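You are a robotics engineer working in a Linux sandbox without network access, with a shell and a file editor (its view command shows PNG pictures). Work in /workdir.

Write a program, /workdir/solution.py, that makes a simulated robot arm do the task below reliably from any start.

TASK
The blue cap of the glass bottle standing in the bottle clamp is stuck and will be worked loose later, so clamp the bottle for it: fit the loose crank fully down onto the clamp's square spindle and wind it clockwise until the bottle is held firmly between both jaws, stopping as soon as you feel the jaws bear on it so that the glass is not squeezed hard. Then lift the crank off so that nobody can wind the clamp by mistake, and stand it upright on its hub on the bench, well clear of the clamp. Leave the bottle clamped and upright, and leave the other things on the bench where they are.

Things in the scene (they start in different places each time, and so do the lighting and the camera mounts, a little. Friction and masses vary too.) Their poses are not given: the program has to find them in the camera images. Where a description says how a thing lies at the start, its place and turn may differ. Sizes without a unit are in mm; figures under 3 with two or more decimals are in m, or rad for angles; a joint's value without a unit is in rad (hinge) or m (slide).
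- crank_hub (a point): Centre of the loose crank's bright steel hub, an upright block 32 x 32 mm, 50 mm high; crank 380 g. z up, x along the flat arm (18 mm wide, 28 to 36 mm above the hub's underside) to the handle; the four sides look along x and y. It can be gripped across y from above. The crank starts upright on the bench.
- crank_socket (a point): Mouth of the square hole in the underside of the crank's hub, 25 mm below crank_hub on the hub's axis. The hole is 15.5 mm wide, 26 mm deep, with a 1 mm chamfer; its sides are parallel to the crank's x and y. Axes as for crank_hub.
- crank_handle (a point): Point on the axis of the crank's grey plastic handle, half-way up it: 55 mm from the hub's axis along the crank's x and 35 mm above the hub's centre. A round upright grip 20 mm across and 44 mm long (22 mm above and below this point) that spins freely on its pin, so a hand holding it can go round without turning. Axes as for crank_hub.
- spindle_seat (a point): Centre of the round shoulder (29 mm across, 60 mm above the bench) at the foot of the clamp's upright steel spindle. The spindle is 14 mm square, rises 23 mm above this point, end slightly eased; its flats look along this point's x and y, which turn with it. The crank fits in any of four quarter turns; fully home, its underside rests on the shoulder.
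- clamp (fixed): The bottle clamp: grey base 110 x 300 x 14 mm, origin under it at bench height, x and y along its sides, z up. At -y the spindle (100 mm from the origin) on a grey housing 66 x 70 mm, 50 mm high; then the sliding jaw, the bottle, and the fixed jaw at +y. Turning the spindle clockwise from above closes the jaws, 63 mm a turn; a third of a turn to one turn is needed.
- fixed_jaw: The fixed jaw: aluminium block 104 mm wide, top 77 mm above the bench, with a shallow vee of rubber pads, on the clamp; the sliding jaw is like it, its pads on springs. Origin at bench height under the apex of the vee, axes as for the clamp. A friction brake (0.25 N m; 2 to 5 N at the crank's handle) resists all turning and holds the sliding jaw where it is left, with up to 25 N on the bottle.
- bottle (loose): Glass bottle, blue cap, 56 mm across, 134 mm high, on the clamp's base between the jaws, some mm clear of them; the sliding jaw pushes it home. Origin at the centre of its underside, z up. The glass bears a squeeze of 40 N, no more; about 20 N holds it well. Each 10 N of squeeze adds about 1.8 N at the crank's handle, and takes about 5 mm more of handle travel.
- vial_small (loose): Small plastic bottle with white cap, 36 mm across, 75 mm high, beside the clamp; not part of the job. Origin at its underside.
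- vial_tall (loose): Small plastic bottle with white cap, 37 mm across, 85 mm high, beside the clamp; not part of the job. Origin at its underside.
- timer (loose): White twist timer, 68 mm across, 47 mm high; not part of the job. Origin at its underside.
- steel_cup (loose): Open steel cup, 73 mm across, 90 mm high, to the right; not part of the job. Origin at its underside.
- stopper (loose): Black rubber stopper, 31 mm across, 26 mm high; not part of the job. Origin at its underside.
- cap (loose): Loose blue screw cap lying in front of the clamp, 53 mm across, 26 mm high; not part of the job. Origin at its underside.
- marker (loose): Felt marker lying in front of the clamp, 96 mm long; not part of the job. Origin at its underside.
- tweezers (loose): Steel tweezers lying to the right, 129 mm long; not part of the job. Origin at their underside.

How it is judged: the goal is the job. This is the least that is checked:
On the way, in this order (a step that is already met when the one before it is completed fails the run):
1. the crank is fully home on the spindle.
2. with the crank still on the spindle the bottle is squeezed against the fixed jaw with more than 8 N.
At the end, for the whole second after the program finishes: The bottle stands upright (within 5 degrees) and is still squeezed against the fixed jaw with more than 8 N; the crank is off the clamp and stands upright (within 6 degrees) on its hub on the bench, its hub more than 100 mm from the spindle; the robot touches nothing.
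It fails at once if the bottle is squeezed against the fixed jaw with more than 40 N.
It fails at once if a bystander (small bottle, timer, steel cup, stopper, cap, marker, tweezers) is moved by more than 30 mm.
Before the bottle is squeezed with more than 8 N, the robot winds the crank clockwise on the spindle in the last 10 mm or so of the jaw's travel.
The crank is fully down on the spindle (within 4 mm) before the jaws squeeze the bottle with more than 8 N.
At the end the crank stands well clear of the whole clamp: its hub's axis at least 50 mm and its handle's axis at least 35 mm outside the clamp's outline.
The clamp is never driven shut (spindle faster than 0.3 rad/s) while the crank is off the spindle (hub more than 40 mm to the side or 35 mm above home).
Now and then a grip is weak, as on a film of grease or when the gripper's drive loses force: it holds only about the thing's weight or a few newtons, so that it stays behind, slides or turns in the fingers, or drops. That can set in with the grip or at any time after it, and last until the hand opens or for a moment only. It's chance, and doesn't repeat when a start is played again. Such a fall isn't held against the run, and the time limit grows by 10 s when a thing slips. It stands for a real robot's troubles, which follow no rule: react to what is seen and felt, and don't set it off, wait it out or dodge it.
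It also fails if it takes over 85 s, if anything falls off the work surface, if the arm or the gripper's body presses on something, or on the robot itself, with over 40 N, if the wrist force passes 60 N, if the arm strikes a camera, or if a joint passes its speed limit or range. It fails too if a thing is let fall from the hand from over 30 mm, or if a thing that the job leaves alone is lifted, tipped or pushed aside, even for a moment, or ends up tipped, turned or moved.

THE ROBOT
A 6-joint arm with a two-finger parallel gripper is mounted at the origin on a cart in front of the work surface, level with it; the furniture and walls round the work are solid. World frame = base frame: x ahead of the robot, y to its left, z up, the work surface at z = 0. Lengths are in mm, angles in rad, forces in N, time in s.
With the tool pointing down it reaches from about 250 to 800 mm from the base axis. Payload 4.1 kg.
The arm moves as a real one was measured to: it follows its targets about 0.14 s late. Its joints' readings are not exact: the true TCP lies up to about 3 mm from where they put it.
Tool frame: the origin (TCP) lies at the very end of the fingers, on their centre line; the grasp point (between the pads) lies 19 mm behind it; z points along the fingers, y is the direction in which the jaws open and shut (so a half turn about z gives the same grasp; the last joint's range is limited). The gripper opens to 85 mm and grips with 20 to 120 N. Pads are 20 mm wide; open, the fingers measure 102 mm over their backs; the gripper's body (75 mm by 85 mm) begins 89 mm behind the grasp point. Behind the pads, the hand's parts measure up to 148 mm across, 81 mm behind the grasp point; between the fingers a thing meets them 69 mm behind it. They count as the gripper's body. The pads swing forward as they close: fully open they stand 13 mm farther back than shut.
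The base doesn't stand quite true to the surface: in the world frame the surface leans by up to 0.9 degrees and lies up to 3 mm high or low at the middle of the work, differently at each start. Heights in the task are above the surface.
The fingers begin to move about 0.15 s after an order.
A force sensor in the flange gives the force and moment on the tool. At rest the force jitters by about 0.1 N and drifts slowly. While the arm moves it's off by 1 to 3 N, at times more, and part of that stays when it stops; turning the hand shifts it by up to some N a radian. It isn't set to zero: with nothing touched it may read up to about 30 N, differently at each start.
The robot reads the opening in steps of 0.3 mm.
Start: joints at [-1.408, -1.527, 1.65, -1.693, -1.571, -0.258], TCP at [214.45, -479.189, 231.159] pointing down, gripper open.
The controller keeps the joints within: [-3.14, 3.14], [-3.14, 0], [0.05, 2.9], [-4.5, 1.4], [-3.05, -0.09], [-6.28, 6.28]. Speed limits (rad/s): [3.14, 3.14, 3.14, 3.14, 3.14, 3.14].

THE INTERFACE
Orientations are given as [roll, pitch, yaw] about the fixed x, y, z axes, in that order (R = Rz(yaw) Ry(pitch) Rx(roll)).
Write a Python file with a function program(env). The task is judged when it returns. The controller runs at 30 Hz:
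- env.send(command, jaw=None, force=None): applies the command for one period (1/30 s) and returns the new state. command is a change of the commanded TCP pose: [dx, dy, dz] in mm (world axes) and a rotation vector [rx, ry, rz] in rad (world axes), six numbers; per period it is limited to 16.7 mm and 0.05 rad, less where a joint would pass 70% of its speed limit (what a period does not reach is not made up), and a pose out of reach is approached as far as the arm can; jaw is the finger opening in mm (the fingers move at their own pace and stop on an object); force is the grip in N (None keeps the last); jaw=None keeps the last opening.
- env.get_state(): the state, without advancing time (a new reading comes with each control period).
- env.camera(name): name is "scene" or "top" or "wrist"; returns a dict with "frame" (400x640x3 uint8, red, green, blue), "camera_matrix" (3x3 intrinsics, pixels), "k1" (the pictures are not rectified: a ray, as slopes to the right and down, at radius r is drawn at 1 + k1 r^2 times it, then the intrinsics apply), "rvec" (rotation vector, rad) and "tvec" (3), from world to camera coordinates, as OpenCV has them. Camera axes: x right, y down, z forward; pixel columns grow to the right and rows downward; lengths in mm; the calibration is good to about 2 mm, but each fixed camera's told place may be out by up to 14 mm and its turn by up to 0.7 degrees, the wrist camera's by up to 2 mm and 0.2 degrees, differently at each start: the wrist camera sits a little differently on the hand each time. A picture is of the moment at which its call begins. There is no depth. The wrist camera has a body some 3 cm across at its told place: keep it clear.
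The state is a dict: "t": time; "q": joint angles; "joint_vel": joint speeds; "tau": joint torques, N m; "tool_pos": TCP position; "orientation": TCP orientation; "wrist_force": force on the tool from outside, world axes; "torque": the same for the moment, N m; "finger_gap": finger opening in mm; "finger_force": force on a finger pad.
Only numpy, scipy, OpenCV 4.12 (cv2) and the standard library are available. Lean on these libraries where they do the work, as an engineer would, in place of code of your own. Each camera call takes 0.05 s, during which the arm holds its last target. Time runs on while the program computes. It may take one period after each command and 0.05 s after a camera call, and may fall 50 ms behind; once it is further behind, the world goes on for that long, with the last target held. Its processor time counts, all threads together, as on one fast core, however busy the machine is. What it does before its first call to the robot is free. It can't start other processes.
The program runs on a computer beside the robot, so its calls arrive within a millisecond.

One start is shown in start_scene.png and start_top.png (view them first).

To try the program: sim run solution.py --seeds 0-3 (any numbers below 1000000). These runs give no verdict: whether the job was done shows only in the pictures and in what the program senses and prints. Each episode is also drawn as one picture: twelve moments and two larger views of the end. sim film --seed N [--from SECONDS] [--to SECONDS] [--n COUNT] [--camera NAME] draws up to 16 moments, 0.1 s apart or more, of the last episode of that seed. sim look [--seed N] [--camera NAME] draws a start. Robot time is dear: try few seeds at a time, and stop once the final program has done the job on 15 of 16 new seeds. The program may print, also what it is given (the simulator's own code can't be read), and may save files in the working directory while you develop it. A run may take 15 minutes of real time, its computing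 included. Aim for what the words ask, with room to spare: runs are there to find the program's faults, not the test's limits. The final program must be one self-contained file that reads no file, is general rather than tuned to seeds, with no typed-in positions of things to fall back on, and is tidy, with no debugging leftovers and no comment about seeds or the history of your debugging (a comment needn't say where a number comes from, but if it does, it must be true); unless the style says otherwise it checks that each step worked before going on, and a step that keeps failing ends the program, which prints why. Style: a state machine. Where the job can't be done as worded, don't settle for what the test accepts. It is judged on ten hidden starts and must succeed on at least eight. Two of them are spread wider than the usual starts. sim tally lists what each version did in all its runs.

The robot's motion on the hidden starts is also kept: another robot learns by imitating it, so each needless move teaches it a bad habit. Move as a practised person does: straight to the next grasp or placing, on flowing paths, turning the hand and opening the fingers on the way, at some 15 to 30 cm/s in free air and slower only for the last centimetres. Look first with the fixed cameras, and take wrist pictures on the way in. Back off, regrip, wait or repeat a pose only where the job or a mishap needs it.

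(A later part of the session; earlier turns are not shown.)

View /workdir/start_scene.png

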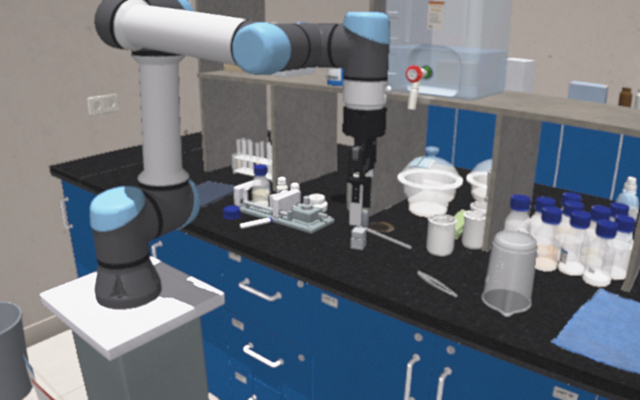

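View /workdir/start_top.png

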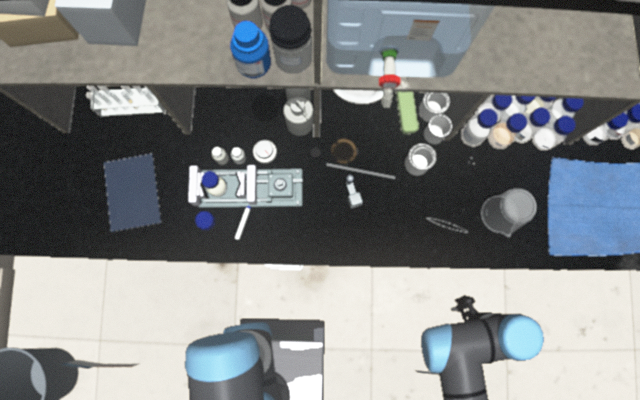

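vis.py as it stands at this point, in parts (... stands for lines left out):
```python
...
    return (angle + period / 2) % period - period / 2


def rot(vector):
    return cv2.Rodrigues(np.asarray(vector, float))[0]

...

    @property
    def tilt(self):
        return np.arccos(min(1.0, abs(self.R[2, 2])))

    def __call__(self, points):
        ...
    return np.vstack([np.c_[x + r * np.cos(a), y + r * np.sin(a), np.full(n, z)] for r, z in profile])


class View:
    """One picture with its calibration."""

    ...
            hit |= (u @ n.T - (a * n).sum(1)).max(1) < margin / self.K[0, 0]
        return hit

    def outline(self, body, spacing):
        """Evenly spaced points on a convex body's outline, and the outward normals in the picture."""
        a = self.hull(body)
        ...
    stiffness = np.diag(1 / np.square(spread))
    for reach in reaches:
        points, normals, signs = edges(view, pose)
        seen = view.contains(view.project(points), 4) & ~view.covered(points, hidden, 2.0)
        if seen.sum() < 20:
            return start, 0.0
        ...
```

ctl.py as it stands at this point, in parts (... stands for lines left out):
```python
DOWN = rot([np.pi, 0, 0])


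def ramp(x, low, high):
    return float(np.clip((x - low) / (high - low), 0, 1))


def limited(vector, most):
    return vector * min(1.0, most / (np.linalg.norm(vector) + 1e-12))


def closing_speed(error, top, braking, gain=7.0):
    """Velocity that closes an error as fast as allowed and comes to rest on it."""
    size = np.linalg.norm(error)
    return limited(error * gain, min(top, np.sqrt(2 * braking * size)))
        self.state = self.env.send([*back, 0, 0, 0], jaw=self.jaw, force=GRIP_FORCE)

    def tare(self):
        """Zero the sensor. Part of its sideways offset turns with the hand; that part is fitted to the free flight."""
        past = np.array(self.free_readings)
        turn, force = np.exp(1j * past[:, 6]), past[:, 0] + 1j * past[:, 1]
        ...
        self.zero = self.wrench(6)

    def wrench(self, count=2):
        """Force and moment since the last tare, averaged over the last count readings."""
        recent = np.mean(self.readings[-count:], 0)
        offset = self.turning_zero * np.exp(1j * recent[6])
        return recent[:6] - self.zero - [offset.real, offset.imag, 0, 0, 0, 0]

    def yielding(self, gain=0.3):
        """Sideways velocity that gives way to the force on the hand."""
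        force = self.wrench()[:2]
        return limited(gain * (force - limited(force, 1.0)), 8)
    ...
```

```bash
cd /workdir; cat > head.py <<'E'
"""Clamp the bottle: fit the crank on the spindle, wind until the jaws bear, put the crank away.

The top camera gives rough poses; wrist pictures taken on the way refine them by fitting models to edges.
The hand holds the crank by its hub throughout and winds by turning the wrist, so the sensor reads the
spindle's torque directly. Units: mm, rad, N, N m, s.
"""
from collections import Counter, deque

E
cat > mod.py <<'E'


# ---------------------------------------------------------------- models of the things

# Crank: origin at the socket's mouth, x towards the handle.
HUB_WIDTH, HANDLE_RADIUS = 32.0, 55.0
HUB_FOOT = box((-16, 16), (-16, 16), (0, 27))
HUB_LEDGE = box((-16, 16), (-16, 16), (26.9, 27))
HUB_HEAD = box((-16, 16), (-16, 16), (26, 50), 3)
CRANK_ARM = np.vstack([box((10, HANDLE_RADIUS), (-9, 9), (28, 36)), lathe(HANDLE_RADIUS, 0, [(9, 28), (9, 36)], 12)])
HANDLE = lathe(HANDLE_RADIUS, 0, [(8, 38), (9.7, 50), (10, 60), (9.7, 70), (8, 82)], 16)
CRANK = [HUB_FOOT, HUB_HEAD, CRANK_ARM, HANDLE]
STANDING = [np.eye(3)]
FALLEN = [rot([0, 0.528, 0]), rot([0, -np.pi / 2, 0]), rot([np.pi / 2, 0, 0]), rot([-np.pi / 2, 0, 0])]

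# Clamp: origin at the spindle's seat, y towards the bottle.
SEAT_HEIGHT, SPINDLE_HEIGHT, CAP_HEIGHT = 60.0, 23.0, 143.0
BASE_X, BASE_Y = (-54.6, 54.6), (-59.5, 240)
BASE = box(BASE_X, BASE_Y, (-60, -46), 2)
HOUSING = box((-33, 33), (-35, 35), (-46, -10))
JAWS = box((-52, 52), (60, 240), (-46, 17))
DARK_RING = lathe(0, 0, [(18.9, -10), (18.9, -8.7)], 32)
SHOULDER = lathe(0, 0, [(14.2, 0)], 32)
SCREWS = [lathe(x, y, [(2.8, -8.3)], 12) for x in (-25, 25) for y in (-26, 26)]
SPINDLE = lathe(0, 0, [(9, 0), (9, SPINDLE_HEIGHT)], 12)
SPINDLE_YAWS = np.radians(np.arange(0, 90, 1.5))
JAW_THICKNESS = 21.0
JAW_SHUT = 124.4                    # the sliding jaw's place when the bottle is first nipped
JAW_PER_RAD = 63 / (2 * np.pi)
TORQUE_PER_NEWTON = 0.0099          # spindle torque for each newton of squeeze
SQUEEZE_PER_RAD = 100.0
SOCKET_PLAY = 0.11                  # the crank's free turn on the spindle, either way


def hand_bodies(tool, gap):
    """The parts of the hand that hide things from the wrist camera."""
    parts = [box((-90, -6), (-130, 130), (-90, -89))]
    for side in (-1, 1):
        parts.append(box((-10, 10), (side * gap / 2, side * (gap / 2 + 8)), (-50, -1)))
        parts.append(box((-30, 8), (side * (gap / 2 + 2), side * 75), (-75, -50)))
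        parts.append(box((-60, -4), (side * (gap / 2 - 8), side * 75), (-75, -60)))
    return [tool(part) for part in parts]


def crank_bodies(pose):
    return [pose(part) for part in CRANK]


def gather(view, pieces):
    """Edge points, normals and signs of (body, sign, spacing in pixels, bodies that hide it) pieces."""
    points, normals, signs = [], [], []
    for body, sign, spacing, others in pieces:
        p, n = view.outline(body, spacing)
        keep = ~view.covered(p, others, 0.7)
        points.append(p[keep])
        normals.append(n[keep])
        signs.append(np.full(keep.sum(), sign))
    return np.vstack(points), np.vstack(normals), np.concatenate(signs)


def crank_edges(view, pose):
    """The crank's outline before the dark bench."""
    parts = crank_bodies(pose)
    return gather(view, [(part, 1, 2.0, [p for p in parts if p is not part]) for part in parts])


def crank_edges_from_above(view, pose):
    """The upright crank's edges before any background."""
    foot, head, arm, handle = crank_bodies(pose)
    ledge = pose(HUB_LEDGE)
    return gather(view, [(foot, 0, 2.0, [head, arm, handle]), (ledge, 0, 2.0, [head, arm, handle]),
                         (head, 0, 2.0, [ledge, handle]), (arm, 0, 2.0, [head, handle]), (handle, 0, 2.0, [])])


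def clamp_edges(view, pose):
    spindle = [pose(SPINDLE)]
    pieces = [(pose(BASE), 1, 5.0, [pose(JAWS), pose(HOUSING)]),
              (pose(DARK_RING), -1, 2.0, spindle), (pose(SHOULDER), 1, 2.0, spindle)]
    return gather(view, pieces + [(pose(screw), 1, 2.5, []) for screw in SCREWS])


def outside_base(clamp, xy):
    """Distance of bench positions from the clamp's outline."""
    local = (xy - clamp.p[:2]) @ Pose.upright(clamp.p, clamp.yaw).R[:2, :2]
    low, high = np.array([BASE_X, BASE_Y]).T
    return np.linalg.norm(np.maximum(np.maximum(low - local, local - high), 0), axis=-1)


# ---------------------------------------------------------------- finding the things

class BenchMap:
    """The plane at height z within the arm's reach, seen square from above."""

    CELL, CORNER, SHAPE = 3.0, np.array([300.0, -690.0]), (160, 380)
    XY = CORNER + CELL * np.moveaxis(np.indices(SHAPE), 0, -1)

    def __init__(self, view, z, hidden=()):
        self.pixels = view.project(np.dstack([self.XY, np.full(self.SHAPE, z)]))
        self.log = cv2.GaussianBlur(sample(view.log, self.pixels), (0, 0), 1.2)
        self.seen = view.contains(self.pixels, 2) & (sample(view.mask(hidden), self.pixels) == 0)

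    def rise(self, size):
        """How much brighter each cell is than its surroundings, for things under size mm across."""
        kernel = np.ones((int(size / self.CELL) | 1,) * 2, np.uint8)
        return cv2.morphologyEx(np.where(self.seen, self.log, np.float32(6)), cv2.MORPH_TOPHAT, kernel) * self.seen

    def bare(self):
        """+1 where bare bench is seen, -1 where something else is, 0 where nothing is seen."""
        taken = (self.rise(40) > 0.25) | (self.log > np.percentile(self.log[self.seen], 35) + 1.0)
        return self.seen * np.where(taken, -1, 1)

    @classmethod
    def at(cls, image, xy):
        return sample(image, ((xy - cls.CORNER) / cls.CELL)[..., ::-1])


def brightness_steps(view, pixels, normals, width):
    """How clearly the picture darkens along the normals, from -1 to 1."""
    pixels, normals = np.broadcast_arrays(pixels, normals)
    flat, step = pixels.reshape(-1, pixels.shape[-2], 2), width * normals.reshape(-1, pixels.shape[-2], 2)
    drop = sample(view.log, flat - step) - sample(view.log, flat + step)
    return np.clip(drop / 0.4, -1, 1).reshape(pixels.shape[:-1])


def edge_score(view, points, outward, width, seen=True):
    """For each row of points, how clearly the picture darkens in the outward direction."""
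    pixels = view.project(points)
    normals = view.project(points + outward) - pixels
    normals /= np.linalg.norm(normals, axis=-1, keepdims=True) + 1e-9
    return (brightness_steps(view, pixels, normals, width) * view.contains(pixels, 3) * seen).mean(-1)


def slide(view, edges, guess, radius, hidden):
    """Shift a rough pose over the bench, by up to radius mm, to where its edges show best."""
    points, normals, signs = edges(view, guess)
    seen = np.flatnonzero(view.shows(points, hidden))[::2]
    if len(seen) < 15:
        return guess
    middle = points[seen].mean(0)
    span = np.arange(-radius, radius + 1, 2.5)
    shifts = np.stack(np.meshgrid(span, span, [0.0]), -1).reshape(-1, 3)
    moves = view.project(middle + shifts) - view.project(middle)
    steps = brightness_steps(view, view.project(points[seen]) + moves[:, None], normals[seen] * signs[seen, None], 2.0)
    return Pose(guess.p + shifts[steps.mean(1).argmax()], guess.R)


def spot_clamp(view):
    """The clamp's rough pose: the outline of its base, sought round each blue cap. None if there is none."""
    caps = BenchMap(view, CAP_HEIGHT)
    red, green, blue = np.moveaxis(sample(view.rgb, caps.pixels).astype(float), -1, 0)
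    _, _, stats, centres = cv2.connectedComponentsWithStats(np.uint8(blue > 1.45 * np.maximum(red, green) + 10))
    area = stats[:, cv2.CC_STAT_AREA] * caps.CELL ** 2
    yaws, sideways, lengths = np.radians(np.arange(-180, 180, 2)), np.arange(-12, 13, 3), np.arange(170, 290, 2)
    x = np.c_[np.cos(yaws), np.sin(yaws), 0 * yaws][:, None, None]
    y = np.cross([0, 0, 1], x)
    best = (0.5, None)
    for centre in centres[(area > 500) & (area < 4500)]:
        foot = np.r_[caps.CORNER + caps.CELL * centre[::-1], 12.0]
        axis = foot + sideways[:, None, None] * x - np.linspace(10, 200, 16)[:, None] * y
        sides = np.minimum(*(edge_score(view, axis + side * BASE_X[1] * x, side * x, 1.3) for side in (-1, 1)))
        i, j = np.unravel_index(sides.argmax(), sides.shape)
        u, v = x[i, 0, 0], y[i, 0, 0]
        ends = foot + sideways[j] * u - lengths[:, None, None] * v
        end = edge_score(view, ends + np.linspace(-48, 48, 12)[:, None] * u, -v, 1.3)
        k = cv2.GaussianBlur(end, (0, 0), 1.5).argmax()
        score = min(sides[i, j], end[k])
        if score > best[0]:
            best = (score, Pose.upright([*(ends[k, 0] - BASE_Y[0] * v)[:2], SEAT_HEIGHT], yaws[i]))
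    return best[1]


def match_crank(view, xy, bench_z, attitudes, radius):
    """Correlate drawings of the crank resting near xy with the picture; returns the best (score, pose)."""
    best = (-1.0, None)
    anchor = view.project([*xy, bench_z + 25])
    scale = view.K[0, 0] / view.to_camera([*xy, bench_z + 25])[2]
    margin, play = int(10 * scale) + 2, int(radius * scale) + 1
    for R in attitudes:
        lowest = (np.vstack(CRANK) @ R[2]).min()
        pose = Pose([*(xy - R[:2, 2] * 25), bench_z - lowest], R)
        shapes = [view.project(body) for body in crank_bodies(pose)]
        low = np.maximum(np.vstack(shapes).min(0) - margin, play).astype(int)
        high = np.minimum(np.vstack(shapes).max(0) + margin, np.array(view.log.shape[::-1]) - play).astype(int)
        if (high - low).min() < 30 * scale:
            continue
        drawing = np.zeros((high - low)[::-1], np.float32)
        for shape, shade in zip(shapes, (0.7, 1.0, 1.0, 0.55)):
            cv2.fillConvexPoly(drawing, cv2.convexHull(np.int32((shape - low) * 16)), shade, cv2.LINE_8, 4)
        window = view.log[low[1] - play:high[1] + play, low[0] - play:high[0] + play]
        scores = cv2.matchTemplate(window, cv2.GaussianBlur(drawing, (0, 0), 1.0), cv2.TM_CCOEFF_NORMED)
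        _, score, _, at = cv2.minMaxLoc(scores)
        if score > best[0] and drawing.std() > 0.1:
            shift = view.on_plane(anchor + at - play, bench_z + 25)[:2] - xy
            best = (score, Pose(pose.p + [*shift, 0], R))
    return best


def spot_crank(view, clamp, rests, hidden=()):
    """Rough (score, pose) of the crank in each of its ways to rest, for one small bright thing after another."""
    bench_z = clamp.p[2] - SEAT_HEIGHT
    bench = BenchMap(view, bench_z + 35, hidden)
    away = outside_base(clamp, bench.XY)
    bright = np.clip(bench.rise(110) - 0.2, 0, 0.9) / 0.9 * (away > 8)
    blob = cv2.blur(bright, (9, 9)) - 1.2 * cv2.blur(bright, (31, 31))
    peaks = np.argwhere((blob == cv2.dilate(blob, np.ones((13, 13)))) & (blob > 0.2) & (away > 15))
    for cell in sorted(peaks, key=lambda c: -blob[tuple(c)])[:8]:
        found = []
        for rest in rests:
            attitudes = [rot([0, 0, k * np.pi / 8]) @ rest for k in range(16)]
            score, pose = match_crank(view, bench.XY[tuple(cell)], bench_z, attitudes, 26)
            if score > 0.5:
                attitudes = [rot([0, 0, k * 0.09]) @ pose.R for k in range(-2, 3)]
                found.append(match_crank(view, pose([0, 0, 25])[:2], bench_z, attitudes, 5))
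        yield from sorted((f for f in found if f[0] > 0.65), key=lambda f: -f[0])


def jaw_position(view, clamp, hidden):
    """How far the middle of the sliding jaw's block is from the spindle, or None if it is not clearly seen."""
    places = np.arange(50, 135, 0.5)
    scores = []
    for side in (-1, 1):
        edge = np.broadcast_arrays(np.linspace(-45, 45, 19), places[:, None] + side * JAW_THICKNESS / 2, 16.5)
        points = clamp(np.stack(edge, -1))
        seen = sample(view.mask(hidden), view.project(points)) == 0
        scores.append(edge_score(view, points, side * clamp.R[:, 1], 1.5, seen))
    score = cv2.GaussianBlur(np.sqrt(np.maximum(scores, 0).prod(0)), (0, 0), 2).ravel()
    return places[score.argmax()] if score.max() > 0.4 else None


def spindle_votes(view, clamp, hidden):
    """For each of SPINDLE_YAWS, how well the square spindle's edges would lie on the picture's."""
    if not view.shows(clamp(SPINDLE), hidden).all():
        return np.zeros(len(SPINDLE_YAWS))
    angle = (SPINDLE_YAWS[:, None] + np.arange(4) * np.pi / 2).reshape(-1, 1, 1)
    out = np.concatenate([np.cos(angle), np.sin(angle), 0 * angle], -1)
    along, up = np.cross([0, 0, 1], out), np.array([0, 0, 1.0])
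    t = np.linspace(-0.8, 0.8, 9)[:, None]
    facing = ((view.centre - clamp.p - 7 * out) * out).sum(-1) > 0
    beside = ((view.centre - clamp.p - 7 * along) * along).sum(-1) > 0
    lines = [(6.8 * out + 7 * t * along + SPINDLE_HEIGHT * up, along, 1.0),
             (7 * out + 7 * t * along, along, 0.7 * facing),
             (7 * out + 7 * along + SPINDLE_HEIGHT * (1 + t) / 2 * up, up, 0.7 * (facing ^ beside))]
    votes = 0
    for points, tangent, weight in lines:
        pixels = view.project(clamp.p + points)
        d = view.project(clamp.p + points + tangent) - pixels
        length = np.linalg.norm(d, axis=-1, keepdims=True) + 1e-9
        normal = d[..., ::-1] * [1, -1] / length
        profile = np.stack([sample(view.log, pixels + s * normal) for s in (-1.5, -0.75, 0, 0.75, 1.5)])
        steps = np.clip(profile[2:] - profile[:-2], -0.3, 0.3)
        strength = np.sqrt(np.abs(steps.mean(-1))).max(0)[:, None]
        votes = votes + (strength * weight * length.mean(1)).reshape(-1, 4).sum(1)
    return votes - votes.mean()


def spindle_yaw(votes):
    """The middle of the votes' peak."""
    weight = np.maximum(votes - 0.5 * votes.max(), 0)
    weight[np.abs(wrap(SPINDLE_YAWS - SPINDLE_YAWS[votes.argmax()], np.pi / 2)) > 0.25] = 0
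    return np.angle(weight @ np.exp(4j * SPINDLE_YAWS)) / 4
E
python3 - <<'E'
s=open('vis.py').read()
s=s.replace('''    def outline(self''','''    def shows(self, points, hidden):
        """Which points are in the picture and not behind the hidden bodies."""
        return self.contains(self.project(points), 4) & ~self.covered(points, hidden, 2.0)

    def mask(self, bodies):
        """A picture that is 255 on and close to the convex bodies and 0 elsewhere."""
        image = np.zeros(self.grey.shape, np.uint8)
        for body in bodies:
            cv2.fillConvexPoly(image, cv2.convexHull(np.int32(self.project(body))), 255)
        return cv2.dilate(image, np.ones((9, 9), np.uint8))

    def outline(self''').replace("seen = view.contains(view.project(points), 4) & ~view.covered(points, hidden, 2.0)","seen = view.shows(points, hidden)")
s=s.replace('''def rot(vector):''','''def ramp(x, low, high):
    return float(np.clip((x - low) / (high - low), 0, 1))


def limited(vector, most):
    return vector * min(1.0, most / (np.linalg.norm(vector) + 1e-12))


def rot(vector):''').replace("np.arccos(min(1.0, abs(self.R[2, 2])))","np.arccos(np.clip(self.R[2, 2], -1, 1))")
s=s.replace("class View:","# ---------------------------------------------------------------- pictures and edge fitting\n\nclass View:")
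open('vis.py','w').write(s)
E
cat > ctl.py <<'E'


# ---------------------------------------------------------------- the arm

DT = 1 / 30
GRIP_FORCE = 90.0
UP = np.array([0, 0, 1.0])


def hand_attitude(yaw, pitch):
    """The hand pointing down, leaning by pitch about the axis on which its fingers shut."""
    return rot([0, 0, yaw]) @ rot([0, pitch, 0]) @ rot([np.pi, 0, 0])


def closing_speed(error, top, braking):
    """Velocity that closes an error as fast as allowed and comes to rest on it."""
    return limited(7 * error, min(top, np.sqrt(2 * braking * np.linalg.norm(error))))


class Arm:
    """Smooth velocity control of the hand, and what the hand feels. p and angles (yaw, pitch) are as commanded."""

    def __init__(self, env):
        self.env = env
        self.state = env.get_state()
        self.p, self.angles = self.tool.p, np.array([self.tool.yaw, 0.0])
        self.v, self.w = np.zeros(3), np.zeros(2)
        self.jaw = None
        self.readings, self.free_readings = [], []
        self.zero, self.turning_zero = np.zeros(6), 0j
        self.weak_periods, self.faltered = 0, False

    @property
    def t(self):
        return self.state["t"]

    @property
    def gap(self):
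        return self.state["finger_gap"]

    @property
    def tool(self):
        return Pose(self.state["tool_pos"], Rotation.from_euler("xyz", self.state["orientation"]).as_matrix())

    @property
    def yaw(self):
        return self.angles[0]

    @property
    def measured_yaw(self):
        return self.yaw + wrap(self.state["orientation"][2] - self.yaw)

    @property
    def empty(self):
        """The fingers have shut on nothing."""
        return self.gap < 10

    def command(self, p, angles):
        turn = Rotation.from_matrix(hand_attitude(*angles) @ hand_attitude(*self.angles).T).as_rotvec()
        self.state = self.env.send([*(p - self.p), *turn], jaw=self.jaw, force=GRIP_FORCE)
        self.p, self.angles = p, angles
        self.readings.append(np.r_[self.state["wrist_force"], self.state["torque"], self.measured_yaw])
        weak = self.state["finger_force"] < 0.7 * GRIP_FORCE or self.gap > HUB_WIDTH
        self.weak_periods = self.weak_periods + 1 if weak else 0
        self.faltered |= weak

    def drive(self, v, yaw_rate=0.0, pitch_rate=0.0):
        """One control period, with the commanded velocity eased towards the given one."""
        self.v = self.v + limited(np.asarray(v, float) - self.v, 1000 * DT)
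        self.w = self.w + limited(np.array([yaw_rate, pitch_rate]) - self.w, 5 * DT)
        self.command(self.p + self.v * DT, self.angles + self.w * DT)

    def steer(self, goal, angles, across=1.0, vertical=220.0):
        """One period of free flight towards a goal; across scales the sideways and the yaw speed."""
        error, turn = goal - self.p, angles - self.angles
        v = np.r_[closing_speed(error[:2], 260 * across, 550), closing_speed(error[2:], vertical, 550)]
        w = np.r_[closing_speed(turn[:1], 1.45 * across, 3.5), closing_speed(turn[1:], 1.0, 3.0)]
        self.drive(limited(v, 290), *limited(w, 1.45))
        self.free_readings.append(self.readings[-1])

    def stop(self):
        """Stop at once, taking the command back to where the hand really is."""
        self.v, self.w = np.zeros(3), np.zeros(2)
        back = np.clip(self.measured_yaw - self.yaw, -0.048, 0.048)
        self.command(self.p + limited(self.tool.p - self.p, 16), self.angles + [back, 0])

    def tare(self):
        """Zero the sensor. Part of its sideways offset turns with the hand; that part is fitted to the free flight."""
        past = np.array(self.free_readings)
        turn, force = np.exp(1j * past[:, 6]), past[:, 0] + 1j * past[:, 1]
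        turn -= turn.mean()
        self.turning_zero = np.vdot(turn, force) / (np.vdot(turn, turn).real + 1.0)
        self.zero = np.zeros(6)
        self.zero = self.wrench(5)

    def wrench(self, count=1):
        """Force and moment since the last tare, averaged over the last count readings."""
        recent = np.mean(self.readings[-count:], 0)
        offset = self.turning_zero * np.exp(1j * recent[6])
        return recent[:6] - self.zero - [offset.real, offset.imag, 0, 0, 0, 0]

    def bumped(self):
        """The force has jumped by more than free flight explains."""
        return np.linalg.norm(self.readings[-1][:3] - np.median(self.readings[-15:], 0)[:3]) > 16

    def yielding(self):
        """Sideways velocity that gives way to the force on the hand."""
        force = self.wrench(2)[:2]
        return limited(0.35 * (force - limited(force, 1.0)), 8)


# ---------------------------------------------------------------- the job

OPENING = 52.0
GRIP_HEIGHT = 20.0          # fingertips above the hub's underside
LOOK_HEIGHT = 95.0          # fingertips clear of the standing crank's handle
CARRY_HEIGHT = 66.0         # hub's underside: the crank's arm then passes over the tallest thing near its way
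HOVER = 9.0                 # hub's underside above the spindle's tip
SQUEEZE = 20.0
WRIST_LIMIT = 6.15
MOST_VISITS = 6


class Failure(Exception):
    """The job cannot go on."""


class Job:
    """The state machine. Each state is a method that does its step, checks it and returns the next state."""

    def __init__(self, env):
        self.env, self.arm = env, Arm(env)
        self.mount = None                       # the tool's pose in the wrist camera's frame
        self.clamp, self.clamp_seen = None, False
        self.crank, self.crank_seen = None, False
        self.held, self.held_seen = None, False  # the crank's pose in the tool's frame
        self.votes = np.zeros(len(SPINDLE_YAWS))
        self.jaw_places = []
        self.bare = np.zeros(BenchMap.SHAPE)
        self.chores = deque()                   # picture work, done a piece in each control period
        self.home = None                        # where the fingertips are when the crank is home
        self.wind_start, self.torques, self.friction = None, [], None
        self.clamped = False
        self.trouble = "no reason known"

    def run(self):
        visits, state = Counter(), self.look
        while state:
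            visits[state.__name__] += 1
            if visits[state.__name__] > MOST_VISITS:
                raise Failure(f"'{state.__name__}' keeps failing: {self.trouble}")
            print(f"{self.arm.t:5.1f} s  {state.__name__}")
            state = state()

    def mishap(self, what, state):
        self.trouble = what
        print(f"{self.arm.t:5.1f} s  {what}")
        return state

    # ------------------------------------------------------------ seeing

    def picture(self):
        """A wrist picture, the tool's pose in it and the bodies that hide things in it."""
        view = View(self.env.camera("wrist"))
        tool = view.to_camera.inv() * self.mount
        return view, tool, hand_bodies(tool, max(self.arm.gap, HUB_WIDTH))

    def do_chore(self):
        if self.chores:
            chore, *args = self.chores.popleft()
            chore(*args)

    def queue_surroundings(self, view, hidden):
        self.chores.extend([(self.see_clamp, view, hidden), (self.see_bench, view, hidden)])

    def see_crank(self, view, hidden, guess):
        pose, share = fit(view, crank_edges, guess, [12, 12, 4, 0.008, 0.008, 0.3], hidden)
        debug('crank', self.arm.t, pose.p, pose.yaw, share)
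        if share > 0.7:
            self.crank, self.crank_seen = pose, True
        return share > 0.7

    def see_clamp(self, view, hidden):
        guess = self.clamp if self.clamp_seen else slide(view, clamp_edges, self.clamp, 40, hidden)
        overhead = self.clamp_seen and np.linalg.norm(self.arm.p[:2] - guess.p[:2]) < 80
        if not overhead and view.shows(guess(DARK_RING), hidden).mean() < 0.7:
            return
        spread = [3, 3, 2, 0.005, 0.005, 0.02] if self.clamp_seen else [15, 15, 5, 0.008, 0.008, 0.1]
        pose, share = fit(view, clamp_edges, guess, spread, hidden, fewest=80)
        debug('clamp', self.arm.t, pose.p, pose.yaw, share)
        if share > 0.65:
            self.clamp, self.clamp_seen = pose, True
            self.chores.appendleft((self.see_spindle_and_jaw, view, hidden, pose))

    def see_spindle_and_jaw(self, view, hidden, clamp):
        votes = spindle_votes(view, clamp, hidden)
        self.votes += votes
        place = jaw_position(view, clamp, hidden)
        debug('   spindle', np.degrees(spindle_yaw(votes)), votes.max(), place)
        if place is not None:
            self.jaw_places.append(place)

    def see_bench(self, view, hidden):
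        bench = BenchMap(view, self.bench_z + 10, hidden)
        if bench.seen.any():
            self.bare += bench.bare()

    def see_held(self, view, tool, hidden):
        """Measure how the crank sits in the fingers; False if it is not where a held crank can be."""
        spread = [3, 0.3, 3, 0.002, 0.05, 0.002] if self.held_seen else [1.5, 2, 1, 0.002, 0.005, 0.002]
        if self.arm.faltered:
            spread = [4, 0.3 if self.held_seen else 2, 6, 0.002, 0.1, 0.002]
        over_clamp = outside_base(self.clamp, tool.p[:2]) < 70 and tool.p[2] > self.bench_z + 60
        pose, share = fit(view, crank_edges_from_above if over_clamp else crank_edges, tool * self.held, spread, hidden)
        held = tool.inv() * pose
        debug('held', self.arm.t, held.p, self.upright_pitch(held), share, over_clamp)
        if share < 0.5:
            return over_clamp and not self.arm.faltered
        if self.arm.faltered or not self.held_seen or np.linalg.norm(held.p - self.held.p) > 3:
            self.held, self.held_seen, self.arm.faltered = held, True, False
        return True

    @property
    def bench_z(self):
        return self.clamp.p[2] - SEAT_HEIGHT

    @staticmethod
    def upright_pitch(held):
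        """The hand's pitch that stands the held crank upright."""
        pitch = -np.arctan2(held.R[0, 2], -held.R[2, 2])
        return pitch if abs(pitch) > 0.02 else 0.0

    def tool_place(self, mouth, yaw):
        """Fingertip position and hand angles that put the held crank upright with its socket at mouth."""
        angles = np.array([yaw, self.upright_pitch(self.held)])
        return mouth - hand_attitude(*angles) @ self.held.p, angles

    def safe_height(self, distance):
        """Height for the carried hub's underside at a distance from the spindle."""
        return self.clamp.p[2] + SPINDLE_HEIGHT + HOVER - 0.55 * max(distance - 45, 0)

    def free_spot(self, handle, near):
        """The bare place close to near where the crank can stand well clear of the clamp and of everything else."""
        xy = BenchMap.XY
        room = cv2.distanceTransform(np.uint8(self.bare > 0), cv2.DIST_L2, 5) * BenchMap.CELL
        spare = np.minimum(room - 40, BenchMap.at(room, xy + handle) - 20)
        allowed = ((spare > 0) & (outside_base(self.clamp, xy) > 90) & (outside_base(self.clamp, xy + handle) > 65)
                   & ((xy - self.clamp.p[:2]) @ self.clamp.R[:2, 1] < BASE_Y[0]) & (np.linalg.norm(xy, axis=-1) < 740))
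        if not allowed.any():
            raise Failure("no bare place seen on the bench to stand the crank")
        cost = np.linalg.norm(xy - near, axis=-1) + 5 * np.maximum(25 - spare, 0)
        return np.r_[xy[allowed][cost[allowed].argmin()], self.bench_z]

    def put_away(self):
        """The crank stands upright on the bench, well clear of the clamp."""
        hub, handle = outside_base(self.clamp, self.crank([[0, 0, 0], [HANDLE_RADIUS, 0, 0]])[:, :2])
        return self.crank.tilt < 0.06 and hub > 70 and handle > 50

    # ------------------------------------------------------------ moves shared by the states

    def open_hand(self, opening=OPENING):
        arm = self.arm
        arm.jaw, deadline = opening, arm.t + 1.5
        while arm.gap < opening - 8:
            if arm.t > deadline:
                raise Failure("the fingers do not open")
            arm.drive(np.zeros(3))

    def shut_hand(self, goal, angles, width):
        """Shut the fingers while settling on the goal; True if they hold something of that width firmly."""
        arm = self.arm
        arm.jaw, deadline = 0.0, arm.t + 0.9
        while arm.t < deadline:
            arm.drive(closing_speed(goal - arm.p, 40, 550), *closing_speed(angles - arm.angles, 0.5, 3))
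            if arm.weak_periods == 0:
                arm.drive(np.zeros(3))
                arm.faltered = False
                return width - 7 < arm.gap < width + 1
        return False

    def fly(self, goal, angles, within=2.0):
        """Free flight to a goal; False if the hand bumps into something."""
        arm = self.arm
        while np.linalg.norm(goal - arm.p) + 100 * np.linalg.norm(angles - arm.angles) > within:
            arm.steer(goal, angles)
            if arm.bumped():
                arm.stop()
                return False
        return True

    def touch_down(self, goal, angles):
        """Lower the held crank slowly until the bench bears it, or a little below the goal if it slides in the grip."""
        arm = self.arm
        arm.tare()
        while arm.wrench()[2] < 4 and arm.p[2] > goal[2] - 7 and not arm.empty:
            speed = 14 + 14 * ramp(arm.p[2] - goal[2], 4, 8)
            arm.drive([*closing_speed(goal[:2] - arm.p[:2], 30, 550), -speed], *closing_speed(angles - arm.angles, 1, 3))
        arm.stop()

    def slacken(self):
        """Turn the crank back to the middle of its play on the spindle, which leaves the spindle where it is."""
        arm = self.arm
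        goal = arm.measured_yaw + SOCKET_PLAY + 0.01
        while abs(goal - arm.yaw) > 0.02:
            arm.drive([*arm.yielding(), 0], closing_speed(np.array([goal - arm.yaw]), 0.6, 3.5)[0])
        self.home[:2] = arm.p[:2]

    # ------------------------------------------------------------ states

    def look(self):
        """Find the clamp and the crank roughly with the top camera."""
        top = View(self.env.camera("top"))
        self.clamp = spot_clamp(top)
        if self.clamp is None:
            return self.mishap("the clamp is not seen", self.look)
        best = (0.7, None)
        for found in spot_crank(top, self.clamp, STANDING):
            best = max(best, found, key=lambda f: f[0])
            if best[0] > 0.9:
                break
        if best[1] is None:
            return self.mishap("the crank is not seen", self.look)
        self.crank = best[1]
        self.mount = View(self.env.camera("wrist")).to_camera * self.arm.tool
        return self.approach

    def approach(self):
        """Bring the open fingers round the standing crank's hub, correcting from wrist pictures on the way."""
        arm = self.arm
        arm.jaw = OPENING
        yaw = arm.yaw if self.clamped else 1.1
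        due, misses, close_look = arm.t, 0, False
        while True:
            yaw += wrap(self.crank.yaw - yaw, np.pi)
            goal, angles = self.crank([0, 0, GRIP_HEIGHT]), np.array([yaw, 0.0])
            off = np.linalg.norm(goal[:2] - arm.p[:2]) + 60 * np.linalg.norm(angles - arm.angles)
            if close_look and off < 2 and arm.p[2] - goal[2] < 5:
                return self.grip
            lift = (LOOK_HEIGHT - GRIP_HEIGHT) * (ramp(off, 4, 12) if close_look else 1) + min(0.7 * off, 135)
            low = arm.p[2] < goal[2] + 65 and off > 12
            arm.steer(goal + lift * UP, angles, across=0.0 if low else 1.0)
            if arm.bumped():
                arm.stop()
                return self.mishap("the hand bumped into something", self.search)
            self.do_chore()
            if arm.t < due or off > 230 or close_look:
                continue
            view, tool, hidden = self.picture()
            self.see_crank(view, hidden, self.crank if self.crank_seen else slide(view, crank_edges, self.crank, 40, hidden))
            close_look = self.crank_seen and off < 30
            self.queue_surroundings(view, hidden + crank_bodies(self.crank))
            due, misses = arm.t + 0.4, misses + (off < 30)
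            if misses > 2 and not close_look:
                return self.mishap("the crank is not where it was thought to be", self.search)

    def grip(self):
        """Shut the fingers on the hub."""
        arm = self.arm
        yaw = arm.yaw + wrap(self.crank.yaw - arm.yaw, np.pi)
        goal = self.crank([0, 0, GRIP_HEIGHT])
        if not self.shut_hand(goal, np.array([yaw, 0.0]), HUB_WIDTH):
            return self.mishap("no firm grip on the hub", self.let_go)
        self.held = Pose(goal, hand_attitude(yaw, 0)).inv() * Pose.upright(self.crank.p, self.crank.yaw)
        self.held_seen = False
        self.bare[np.linalg.norm(BenchMap.XY - self.crank.p[:2], axis=-1) < 25] += 3
        return self.set_down if self.clamped else self.carry

    def carry(self):
        """Carry the crank to just above the spindle, square with it and with enough wrist travel left to wind."""
        arm = self.arm
        swing = wrap(np.arctan2(*self.clamp.p[1::-1]) - np.arctan2(*arm.p[1::-1]))
        least_yaw = arm.measured_yaw + arm.state["q"][5] + swing + 2 * np.pi + 0.4 - WRIST_LIMIT
        yaw, squared = max(arm.yaw, least_yaw + 0.2), False
        start_z, due = arm.p[2], arm.t + 0.25
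        looks = deque([np.inf, 190, 130, 75, 12])
        while True:
            if self.votes.max() > 0.5:
                yaw = yaw if squared else max(arm.yaw, least_yaw + np.pi / 4)
                yaw, squared = yaw + wrap(spindle_yaw(self.votes) - yaw, np.pi / 2), True
            goal, angles = self.tool_place(self.clamp.p, yaw)
            off = np.linalg.norm(goal[:2] - arm.p[:2])
            mouth_z = arm.p[2] - goal[2] + self.clamp.p[2]
            height = max(self.safe_height(0.4 * off), self.bench_z + CARRY_HEIGHT)
            needed = max(self.safe_height(off), self.bench_z + CARRY_HEIGHT - 10)
            arm.steer(goal + (height - self.clamp.p[2]) * UP, angles, across=ramp(mouth_z - needed, -40, -3))
            self.do_chore()
            if arm.empty:
                return self.mishap("the crank slipped out of the fingers", self.search)
            if arm.weak_periods > 5:
                return self.mishap("the grip is weak", self.set_down)
            if arm.p[2] > start_z + 15 and arm.bumped():
                arm.stop()
                return self.mishap("the crank bumped into something", self.set_down)
            recheck = arm.faltered and not arm.weak_periods
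            if arm.t > due and not self.chores and (recheck or (looks and off < looks[0])):
                while looks and off < looks[0]:
                    looks.popleft()
                view, tool, hidden = self.picture()
                sits_well = self.see_held(view, tool, hidden)
                if not sits_well or self.held.p[2] > GRIP_HEIGHT + 10 or abs(self.upright_pitch(self.held)) > 0.1:
                    return self.mishap("the crank has slipped in the fingers", self.set_down)
                self.queue_surroundings(view, hidden + crank_bodies(tool * self.held))
                due = arm.t + 0.1
            settled = off < 0.4 and np.linalg.norm(angles - arm.angles) < 0.015 and abs(mouth_z - height) < 3
            if settled and not (looks or self.chores or arm.faltered):
                if not squared:
                    return self.mishap("the spindle is not seen", self.set_down)
                self.home = goal
                return self.fit_crank

    def fit_crank(self):
        """Lower the crank over the spindle, giving way sideways, until it rests on the shoulder."""
        arm = self.arm
        arm.tare()
        deadline = arm.t + 9
        while arm.t < deadline:
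            height = arm.p[2] - self.home[2]
            at_tip = 1 - ramp(abs(height - SPINDLE_HEIGHT + 0.5), 3.5, 6)
            arm.drive([*arm.yielding(), -(45 - 31 * max(at_tip, 1 - ramp(height, 3, 7)))])
            height = arm.tool.p[2] - self.home[2]
            if arm.faltered and height > SPINDLE_HEIGHT - 1:
                arm.stop()
                return self.mishap("the grip faltered above the spindle", self.carry)
            if arm.wrench()[2] > 4.5 or height < -4 or arm.empty:
                arm.stop()
                debug('contact', arm.t, height, arm.wrench())
                if height < -4 or arm.empty or (arm.faltered and height < SPINDLE_HEIGHT - 5):
                    self.home[:2] = arm.p[:2]
                    return self.mishap("the crank has slid in the fingers", self.regrip)
                if height < 3.5:
                    self.home = arm.p.copy()
                    return self.wind
                if not self.feel_for_hole():
                    break
        self.votes *= 0.1
        return self.mishap("the crank does not go home on the spindle", self.lift_off)

    def feel_for_hole(self):
        """Press lightly and circle outwards, turning to and fro, until the crank sinks."""
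        arm = self.arm
        top, phase, deadline = arm.tool.p[2], 0.0, arm.t + 5
        while arm.t < deadline and not arm.faltered:
            force = arm.wrench(2)[:3]
            if arm.tool.p[2] < top - 2.5:
                return True
            seeking = force[2] > 2.5 and np.linalg.norm(force[:2]) < 6
            phase += DT * seeking
            spiral = (1 + 5j * phase) * np.exp(5j * phase) * seeking
            twist = min(0.04 * phase, 0.1) * 6.5 * np.cos(6.5 * phase) * seeking + 1.5 * arm.wrench(2)[5]
            sink = 0.35 * (force[2] - 6) - 5 * (force[2] < 1.5)
            arm.drive([*(arm.yielding() + [spiral.real, spiral.imag]), sink], twist)
        return False

    def wind(self):
        """Turn clockwise, briskly while the jaw is seen to be far from the bottle, until the torque shows the squeeze."""
        arm = self.arm
        if self.wind_start is None:
            self.wind_start = arm.measured_yaw
        places = np.array(self.jaw_places)
        agreed = len(places) and np.sum(np.abs(places - np.median(places)) < 2) >= max(2, 0.6 * len(places))
        expected = (JAW_SHUT - np.median(places)) / JAW_PER_RAD + SOCKET_PLAY if agreed else 0.0
        orbit, steady, deadline = 0j, 0, arm.t + 30
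        while steady < 3:
            turned, torque = self.wind_start - arm.measured_yaw, arm.wrench(2)[5]
            squeeze = self.squeeze_felt(turned, torque)
            coming = SQUEEZE_PER_RAD * (arm.measured_yaw - arm.yaw) if self.friction is not None else 0.0
            rate = 0.35 + 0.8 * ramp(expected - (self.wind_start - arm.yaw), 0.45, 0.8)
            if self.friction is not None:
                if arm.w[0] < -0.5:
                    arm.stop()
                rate = np.clip(0.06 * (SQUEEZE - squeeze - coming), 0, 0.35)
                steady = steady + 1 if squeeze > SQUEEZE - 2.5 else 0
            # The hub's axis is a little off the tool's, so the fingertips must go round a small circle, which is learnt.
            heading = np.exp(1j * arm.yaw)
            give = complex(*arm.yielding())
            orbit += 1.2 * give / heading * abs(arm.w[0]) * DT
            across = give + orbit * heading * abs(arm.w[0])
            arm.drive([across.real, across.imag, 0], -rate)
            if arm.faltered:
                arm.stop()
                self.slacken()
                return self.mishap("the grip faltered while winding", self.regrip)
            if arm.state["q"][5] > WRIST_LIMIT or arm.t > deadline:
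                raise Failure("the jaws do not bear on the bottle within the wrist's travel")
            if np.linalg.norm(arm.wrench()[:3]) > 35 or torque > 0.9:
                arm.stop()
                raise Failure("the spindle jams")
        print(f"{arm.t:5.1f} s  squeeze felt: {squeeze:.0f} N after {turned / (2 * np.pi):.2f} turns")
        debug('wound', turned, expected, self.friction, orbit, places)
        self.clamped = True
        self.slacken()
        return self.lift_off

    def squeeze_felt(self, turned, torque):
        """The squeeze, from the torque above that of the brake, which is noted as the crank goes round."""
        if turned > (self.torques[-1][0] if self.torques else 2 * SOCKET_PLAY + 0.1) and self.friction is None:
            self.torques.append((turned, torque))
            before = [t for angle, t in self.torques if turned - 0.4 < angle < turned - 0.12]
            if len(before) > 3 and torque - np.median(before) > 5 * TORQUE_PER_NEWTON:
                self.friction = np.median(before)
        if self.friction is None:
            return 0.0
        squeeze = (torque - self.friction) / TORQUE_PER_NEWTON
        if turned > self.torques[-1][0] + 0.25 and squeeze < 10:
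            self.friction = None                # only the bottle being pushed along, not yet nipped
        return squeeze

    def regrip(self):
        """Take a fresh grip on the crank where it sits on the spindle."""
        arm = self.arm
        self.open_hand()
        crank = Pose.upright(self.clamp.p, (Pose(arm.p, hand_attitude(*arm.angles)) * self.held).yaw)
        self.home[2] = self.clamp.p[2] + GRIP_HEIGHT
        angles = np.array([arm.yaw, 0.0])
        if not self.fly(self.home, angles, 3.0) or not self.shut_hand(self.home, angles, HUB_WIDTH):
            return self.mishap("no firm grip on the hub on the spindle", self.regrip if arm.gap > 20 else self.search)
        arm.stop()
        self.held = Pose(self.held.p * [0, 1, 0] + GRIP_HEIGHT * UP, hand_attitude(*angles).T @ crank.R)
        view, tool, hidden = self.picture()
        pose, share = fit(view, crank_edges_from_above, tool * self.held, [2, 1, 5, 0.002, 0.01, 0.002], hidden)
        debug('regrip', pose.p - self.clamp.p, share)
        if share > 0.55 and pose.p[2] - self.clamp.p[2] > 3.5 and not self.clamped:
            return self.mishap("the crank is not home on the spindle", self.fit_crank)
        return self.lift_off if self.clamped else self.wind

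    def lift_off(self):
        """Draw the crank straight up off the spindle."""
        arm = self.arm
        while arm.p[2] < self.home[2] + SPINDLE_HEIGHT + 5:
            arm.drive([*arm.yielding(), 70])
            if arm.faltered and arm.tool.p[2] < self.home[2] + SPINDLE_HEIGHT - 6:
                arm.stop()
                return self.mishap("the grip faltered on the spindle", self.regrip)
            if arm.wrench()[2] < -22:
                arm.stop()
                return self.mishap("the crank sticks on the spindle", self.regrip)
        return self.set_down

    def set_down(self):
        """Stand the held crank on the nearest bare place that is well clear of the clamp."""
        arm = self.arm
        handle = (hand_attitude(arm.yaw, 0) @ self.held.R)[:2, 0]
        spot = self.free_spot(HANDLE_RADIUS * handle / np.linalg.norm(handle), arm.p[:2] + 0.15 * arm.v[:2])
        debug('spot', spot)
        yaw, looked, unsure = arm.yaw, False, arm.faltered or not self.clamped
        started = arm.t
        while True:
            goal, angles = self.tool_place(spot, yaw)
            off = np.linalg.norm(goal[:2] - arm.p[:2])
            from_spindle = np.linalg.norm(self.clamp.p[:2] - arm.p[:2])
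            mouth_z = arm.p[2] - goal[2] + spot[2]
            unsure |= arm.faltered
            last = 28 if unsure else 7
            needed = spot[2] + last + (CARRY_HEIGHT - last) * ramp(off, 2, 45)
            height = max(needed, self.safe_height(from_spindle) + 2)
            if off < 3 and mouth_z < spot[2] + last + 3:
                break
            arm.steer(goal + (height - spot[2]) * UP, angles, across=0.1 + 0.9 * ramp(mouth_z - height, -30, -3))
            if arm.empty:
                return self.mishap("the crank slipped out of the fingers", self.search)
            if arm.t > started + 0.5 and arm.bumped():
                arm.stop()
                if off < 15:
                    break
                self.fly(arm.p + 20 * UP, arm.angles)
                return self.mishap("the crank bumped into something", self.set_down)
            if not looked and off < 45 and not arm.weak_periods:
                looked, unsure = True, not self.see_held(*self.picture())
        self.touch_down(goal, angles)
        debug('down', arm.p - goal)
        self.crank = Pose.upright((arm.tool * self.held).p, (arm.tool * self.held).yaw)
        self.crank.p[2] = min(self.crank.p[2], spot[2] + 3)
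        return self.let_go

    def let_go(self):
        """Open the fingers and see how the crank stands; when it is put away, draw the hand clear and finish."""
        arm = self.arm
        self.open_hand()
        if self.clamped:
            above = np.r_[arm.p[:2], self.bench_z + LOOK_HEIGHT]
            if not self.fly(above, np.array([arm.yaw, 0.0])):
                return self.mishap("the hand bumped into something", self.search)
        view, _, hidden = self.picture()
        if not self.see_crank(view, hidden, self.crank):
            return self.mishap("the crank is not standing where it was left", self.search)
        return None if self.clamped and self.put_away() else self.approach

    def search(self):
        """Rise and look for a crank that is no longer where it was held or left."""
        arm = self.arm
        arm.jaw = OPENING
        if self.home is not None and self.held is not None and np.linalg.norm(arm.tool.p[:2] - self.home[:2]) < 25:
            self.fly(np.r_[self.home[:2], self.clamp.p[2] + LOOK_HEIGHT], np.array([arm.yaw, 0.0]))
            view, tool, hidden = self.picture()
            guess = Pose.upright(self.clamp.p, (tool * self.held).yaw)
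            pose, share = fit(view, crank_edges_from_above, guess, [1, 1, 4, 0.01, 0.01, 0.1], hidden)
            debug('on spindle', pose.p - guess.p, share)
            if share > 0.55:
                return self.regrip
        place, yaw = arm.tool.p[:2], arm.yaw
        for height, turn in ((190, 0.0), (250, 1.6), (250, 3.2)):
            self.fly(np.r_[arm.p[:2], max(arm.p[2], 130)], arm.angles, 40)
            self.fly(np.r_[place, height], np.array([yaw + turn * np.sign(1.1 - yaw), 0.0]))
            view, _, hidden = self.picture()
            best = (0.7, None)
            for _, guess in spot_crank(view, self.clamp, STANDING + FALLEN, hidden):
                pose, share = fit(view, crank_edges, guess, [6, 6, 6, 0.1, 0.1, 0.1], hidden, fewest=80)
                debug('search', _, pose.p, pose.R[2], share)
                best = max(best, (share, pose), key=lambda f: f[0])
                if share > 0.88:
                    break
            if best[1] is not None:
                self.crank, self.crank_seen = best[1], True
                if self.crank.tilt > 0.2:
                    return self.stand_up
                self.see_crank(view, hidden, Pose.upright(self.crank.p, self.crank.yaw))
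                return None if self.clamped and self.put_away() else self.approach
        raise Failure(f"the crank is not to be found on the bench ({self.trouble})")

    def stand_up(self):
        """Take a fallen crank by its handle with the hand leaning one way, and stand it up by leaning the other."""
        arm, crank = self.arm, self.crank
        top = crank.R[:2, 2] / np.linalg.norm(crank.R[:2, 2])
        yaw = arm.yaw + wrap(np.arctan2(top[1], top[0]) - arm.yaw, np.pi)
        sense = np.sign(top @ [np.cos(yaw), np.sin(yaw)])
        lean = min(crank.tilt, np.pi / 4)
        pick, place = np.array([yaw, sense * lean]), np.array([yaw, sense * (lean - crank.tilt)])
        along = hand_attitude(*pick)[:, 2]
        goal = crank([HANDLE_RADIUS, 0, 63]) + 5 * along
        grip_z = (crank.inv()(goal))[2]
        arm.jaw = 40.0
        if not (self.fly(goal - 40 * along + 70 * UP, pick, 25) and self.fly(goal - 45 * along, pick, 4)
                and self.fly(goal, pick, 3) and self.shut_hand(goal, pick, 20)):
            self.open_hand(40)
            return self.mishap("no firm grip on the fallen crank's handle", self.search)
        hub = (top if crank.tilt > 1 else -top) * HANDLE_RADIUS
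        self.bare[np.linalg.norm(BenchMap.XY - crank([20, 0, 30])[:2], axis=-1) < 45] += 3
        stand = self.free_spot(-hub, goal[:2] + hub) + [*-hub, grip_z]
        height = self.bench_z + 125
        self.fly(np.r_[goal[:2], height], pick, 45)
        if self.fly(np.r_[stand[:2], height], place, 20) and not arm.empty:
            self.fly(stand + 14 * UP, place, 3)
            self.touch_down(stand, place)
        self.open_hand(40)
        self.fly(arm.p - 60 * hand_attitude(*arm.angles)[:, 2], arm.angles, 20)
        return self.search


def program(env):
    job = Job(env)
    try:
        job.run()
        print("done: the bottle is clamped and the crank stands clear of the clamp")
    except Failure as failure:
        job.arm.stop()
        print(f"giving up: {failure}")
E
cat >> wrap.py <<'E'

def debug(*a):
    print('      #',*[np.round(x,3).tolist() if isinstance(x,(np.ndarray,float)) else x for x in a])
E
cat > mk.sh <<'E'
cat head.py vis.py mod.py ctl.py > lib.py
cat lib.py wrap.py $1 > dev.py
grep -v '^ *debug(' lib.py > solution.py
E
sh mk.sh; sim run dev.py --seeds 1-3
```

```text
seed 1: stopped at 85.00 s: out of time (85.0 s, 0.07 s of it while the program computed)
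  peaks (forces smoothed over 0.04 s; joint_speed as a share of its limit): {'wrist_N': 16.29, 'joint_speed': 0.36}
  printed:
      0.0 s  look
      0.0 s  approach
          # crank 0.842 [544.676, -397.049, -1.536] 3.13 0.98
          # crank 1.258 [542.959, -397.781, -3.132] -3.14 0.959
          # crank 1.675 [541.598, -397.524, 0.489] -3.136 0.976
      2.4 s  grip
      2.8 s  carry
          # held 3.025 [-0.672, -1.095, 19.984] 0.0 0.818 False
          # held 4.142 [-0.94, -1.111, 21.16] -0.021 0.961 False
          # clamp 4.225 [553.533, 27.308, 61.07] -0.092 0.903
          #    spindle 29.166 1.462 None
          # held 4.358 [-0.917, -1.113, 21.122] 0.0 0.961 False
          # clamp 4.442 [553.397, 27.236, 60.993] -0.092 0.984
          #    spindle 29.911 1.344 None
          # held 4.642 [-1.278, -0.943, 22.491] 0.0 0.908 True
          # clamp 4.725 [553.178, 27.276, 61.269] -0.092 0.98
          #    spindle 29.864 1.247 90.0
          # held 4.992 [-1.126, -1.023, 21.963] 0.0 0.838 True
          # clamp 5.075 [552.811, 27.393, 60.779] -0.093 0.982
          #    spindle 0.0 0.0 91.0
      5.5 s  fit_crank
          # contact 6.875 0.983 [-1.427, 1.07, 13.307, 0.224, 0.673, 0.027]
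      6.9 s  wind
     11.9 s  squeeze felt: 19 N after 0.58 turns
          # wound 3.671 3.491 0.486 (-0.28455946836184093+1.5321805969591142j) [90.0, 91.0]
     12.2 s  lift_off
     12.6 s  set_down
          # spot [555.0, -123.0, 0.779]
          # held 13.208 [-1.018, -1.022, 21.648] 0.0 0.771 True
seed 2: stopped at 85.00 s: out of time (85.0 s, 0.17 s of it while the program computed)
  peaks (forces smoothed over 0.04 s; joint_speed as a share of its limit): {'wrist_N': 21.24, 'joint_speed': 0.37}
  printed:
      0.0 s  look
      0.0 s  approach
          # crank 1.275 [526.869, -244.674, 0.638] -2.216 0.973
          # clamp 1.358 [541.845, -25.735, 60.522] -0.199 0.73
          #    spindle 39.207 0.215 None
          # crank 1.692 [527.508, -245.031, -0.103] -2.212 0.927
          # crank 2.108 [528.115, -245.294, -0.62] -2.216 0.981
      2.8 s  grip
      3.1 s  carry
          # held 3.392 [-0.88, -0.34, 20.589] 0.0 0.766 False
          # held 3.675 [-0.951, -0.322, 20.989] 0.0 0.803 False
          # held 3.958 [-0.906, -0.321, 20.98] 0.0 0.789 False
          # clamp 4.042 [542.485, -26.871, 60.487] -0.205 0.859
          #    spindle 36.361 0.825 None
          # held 4.208 [-1.455, 0.091, 23.328] 0.0 0.823 True
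          # clamp 4.292 [542.28, -27.238, 60.553] -0.21 0.868
          #    spindle 40.836 0.42 None
          # held 4.558 [-1.689, 0.13, 23.659] 0.0 0.798 True
          # clamp 4.642 [541.236, -27.254, 60.588] -0.21 0.967
          #    spindle 0.0 0.0 89.0
      5.0 s  fit_crank
          # contact 5.775 20.02 [-2.23, 0.811, 13.249, 0.272, 0.88, -0.021]
          # contact 7.808 -0.766 [-3.492, 1.041, 16.827, 0.37, 1.19, 0.012]
      7.8 s  wind
     19.0 s  squeeze felt: 20 N after 0.61 turns
          # wound 3.824 0.0 0.371 (-0.2837492333284202+0.9390246013242821j) [89.0]
     19.3 s  lift_off
     19.8 s  set_down
          # spot [480.0, -168.0, 0.588]
          # held 20.375 [-1.605, 0.383, 24.349] 0.0 0.777 True
seed 3: stopped at 85.00 s: out of time (85.0 s, 1.32 s of it while the program computed)
  peaks (forces smoothed over 0.04 s; joint_speed as a share of its limit): {'wrist_N': 18.82, 'joint_speed': 0.57}
  printed:
      0.0 s  look
      0.0 s  approach
          # crank 2.283 [610.228, 74.279, 0.428] -0.075 0.181
          # clamp 2.367 [494.258, -27.437, 58.316] -0.226 0.919
          #    spindle 33.802 0.244 90.5
          # crank 2.7 [618.278, 130.442, 0.083] -0.049 0.224
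          # clamp 2.783 [493.457, -27.137, 57.335] -0.222 0.898
          #    spindle 26.148 0.182 91.0
          # crank 3.117 [615.23, 121.979, -0.406] -0.03 0.218
          # crank 3.533 [614.071, 118.27, 0.62] 0.014 0.141
          # crank 3.95 [614.441, 118.611, -0.122] 0.005 0.192
          # crank 4.367 [614.261, 118.419, -0.593] -0.009 0.149
      4.4 s  the crank is not where it was thought to be
      4.4 s  search
          # search 0.657 [615.548, 122.064, -0.373] [0.067, 0.095, 0.993] 0.271
          # search 0.952 [587.058, -226.982, -3.77] [-0.026, 0.005, 1.0] 0.913
          # crank 5.183 [586.687, -226.992, -3.482] -2.462 0.911
      5.2 s  approach
          # crank 7.042 [586.687, -226.992, -3.482] -2.462 0.0
          # crank 7.458 [586.687, -226.992, -3.482] -2.462 0.0
          # clamp 7.542 [493.513, -27.901, 57.032] -0.215 0.846
          #    spindle 3.101 0.116 91.0
          # crank 7.875 [589.459, -226.607, -0.96] -2.475 0.893
          # clamp 7.958 [493.95, -27.768, 57.151] -0.223 0.911
          #    spindle 26.422 0.474 91.0
          # crank 8.292 [589.738, -226.628, -0.337] -2.469 1.0
          # clamp 8.375 [493.8, -27.282, 56.917] -0.225 0.854
          #    spindle 26.197 0.719 None
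      8.9 s  grip
      9.2 s  carry
          # held 9.508 [0.206, -0.25, 20.476] 0.0 0.899 False
          # held 9.758 [0.044, -0.151, 21.112] 0.0 0.925 False
          # clamp 9.842 [493.568, -27.37, 57.361] -0.225 0.82
          #    spindle 27.66 1.07 None
          # held 10.042 [-0.009, -0.157, 21.264] 0.0 0.9 False
          # clamp 10.125 [493.845, -27.979, 57.81] -0.225 0.92
          #    spindle 26.018 0.687 90.5
          # held 10.325 [-0.003, -0.152, 21.229] 0.0 0.586 True
          # clamp 10.408 [493.75, -28.157, 57.584] -0.221 0.932
          #    spindle 25.94 0.775 90.5
          # held 10.675 [0.036, -0.217, 21.02] 0.0 0.343 True
          # clamp 10.758 [494.06, -28.372, 58.716] -0.225 0.865
          #    spindle 0.0 0.0 90.5
     11.1 s  fit_crank
          # contact 11.692 22.349 [-2.127, 1.066, 10.352, 0.279, 0.709, 0.02]
          # contact 13.292 1.633 [-3.522, 0.757, 17.371, 0.476, 1.093, 0.017]
     13.3 s  wind
     18.6 s  squeeze felt: 18 N after 0.60 turns
          # wound 3.793 3.491 0.29 (0.3111641528857724+0.7071116962920386j) [90.5, 91.0, 91.0, 91.0, 90.5, 90.5, 90.5]
     19.0 s  lift_off
     19.4 s  set_down
          # spot [495.0, -183.0, -1.284]
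          # held 19.992 [-0.056, -0.183, 21.351] 0.0 0.541 True
seed 1 drawn, picture: /workdir/pics/film_8_1.png
seed 2 drawn, picture: /workdir/pics/film_8_2.png
seed 3 drawn, picture: /workdir/pics/film_8_3.png
3 run
```

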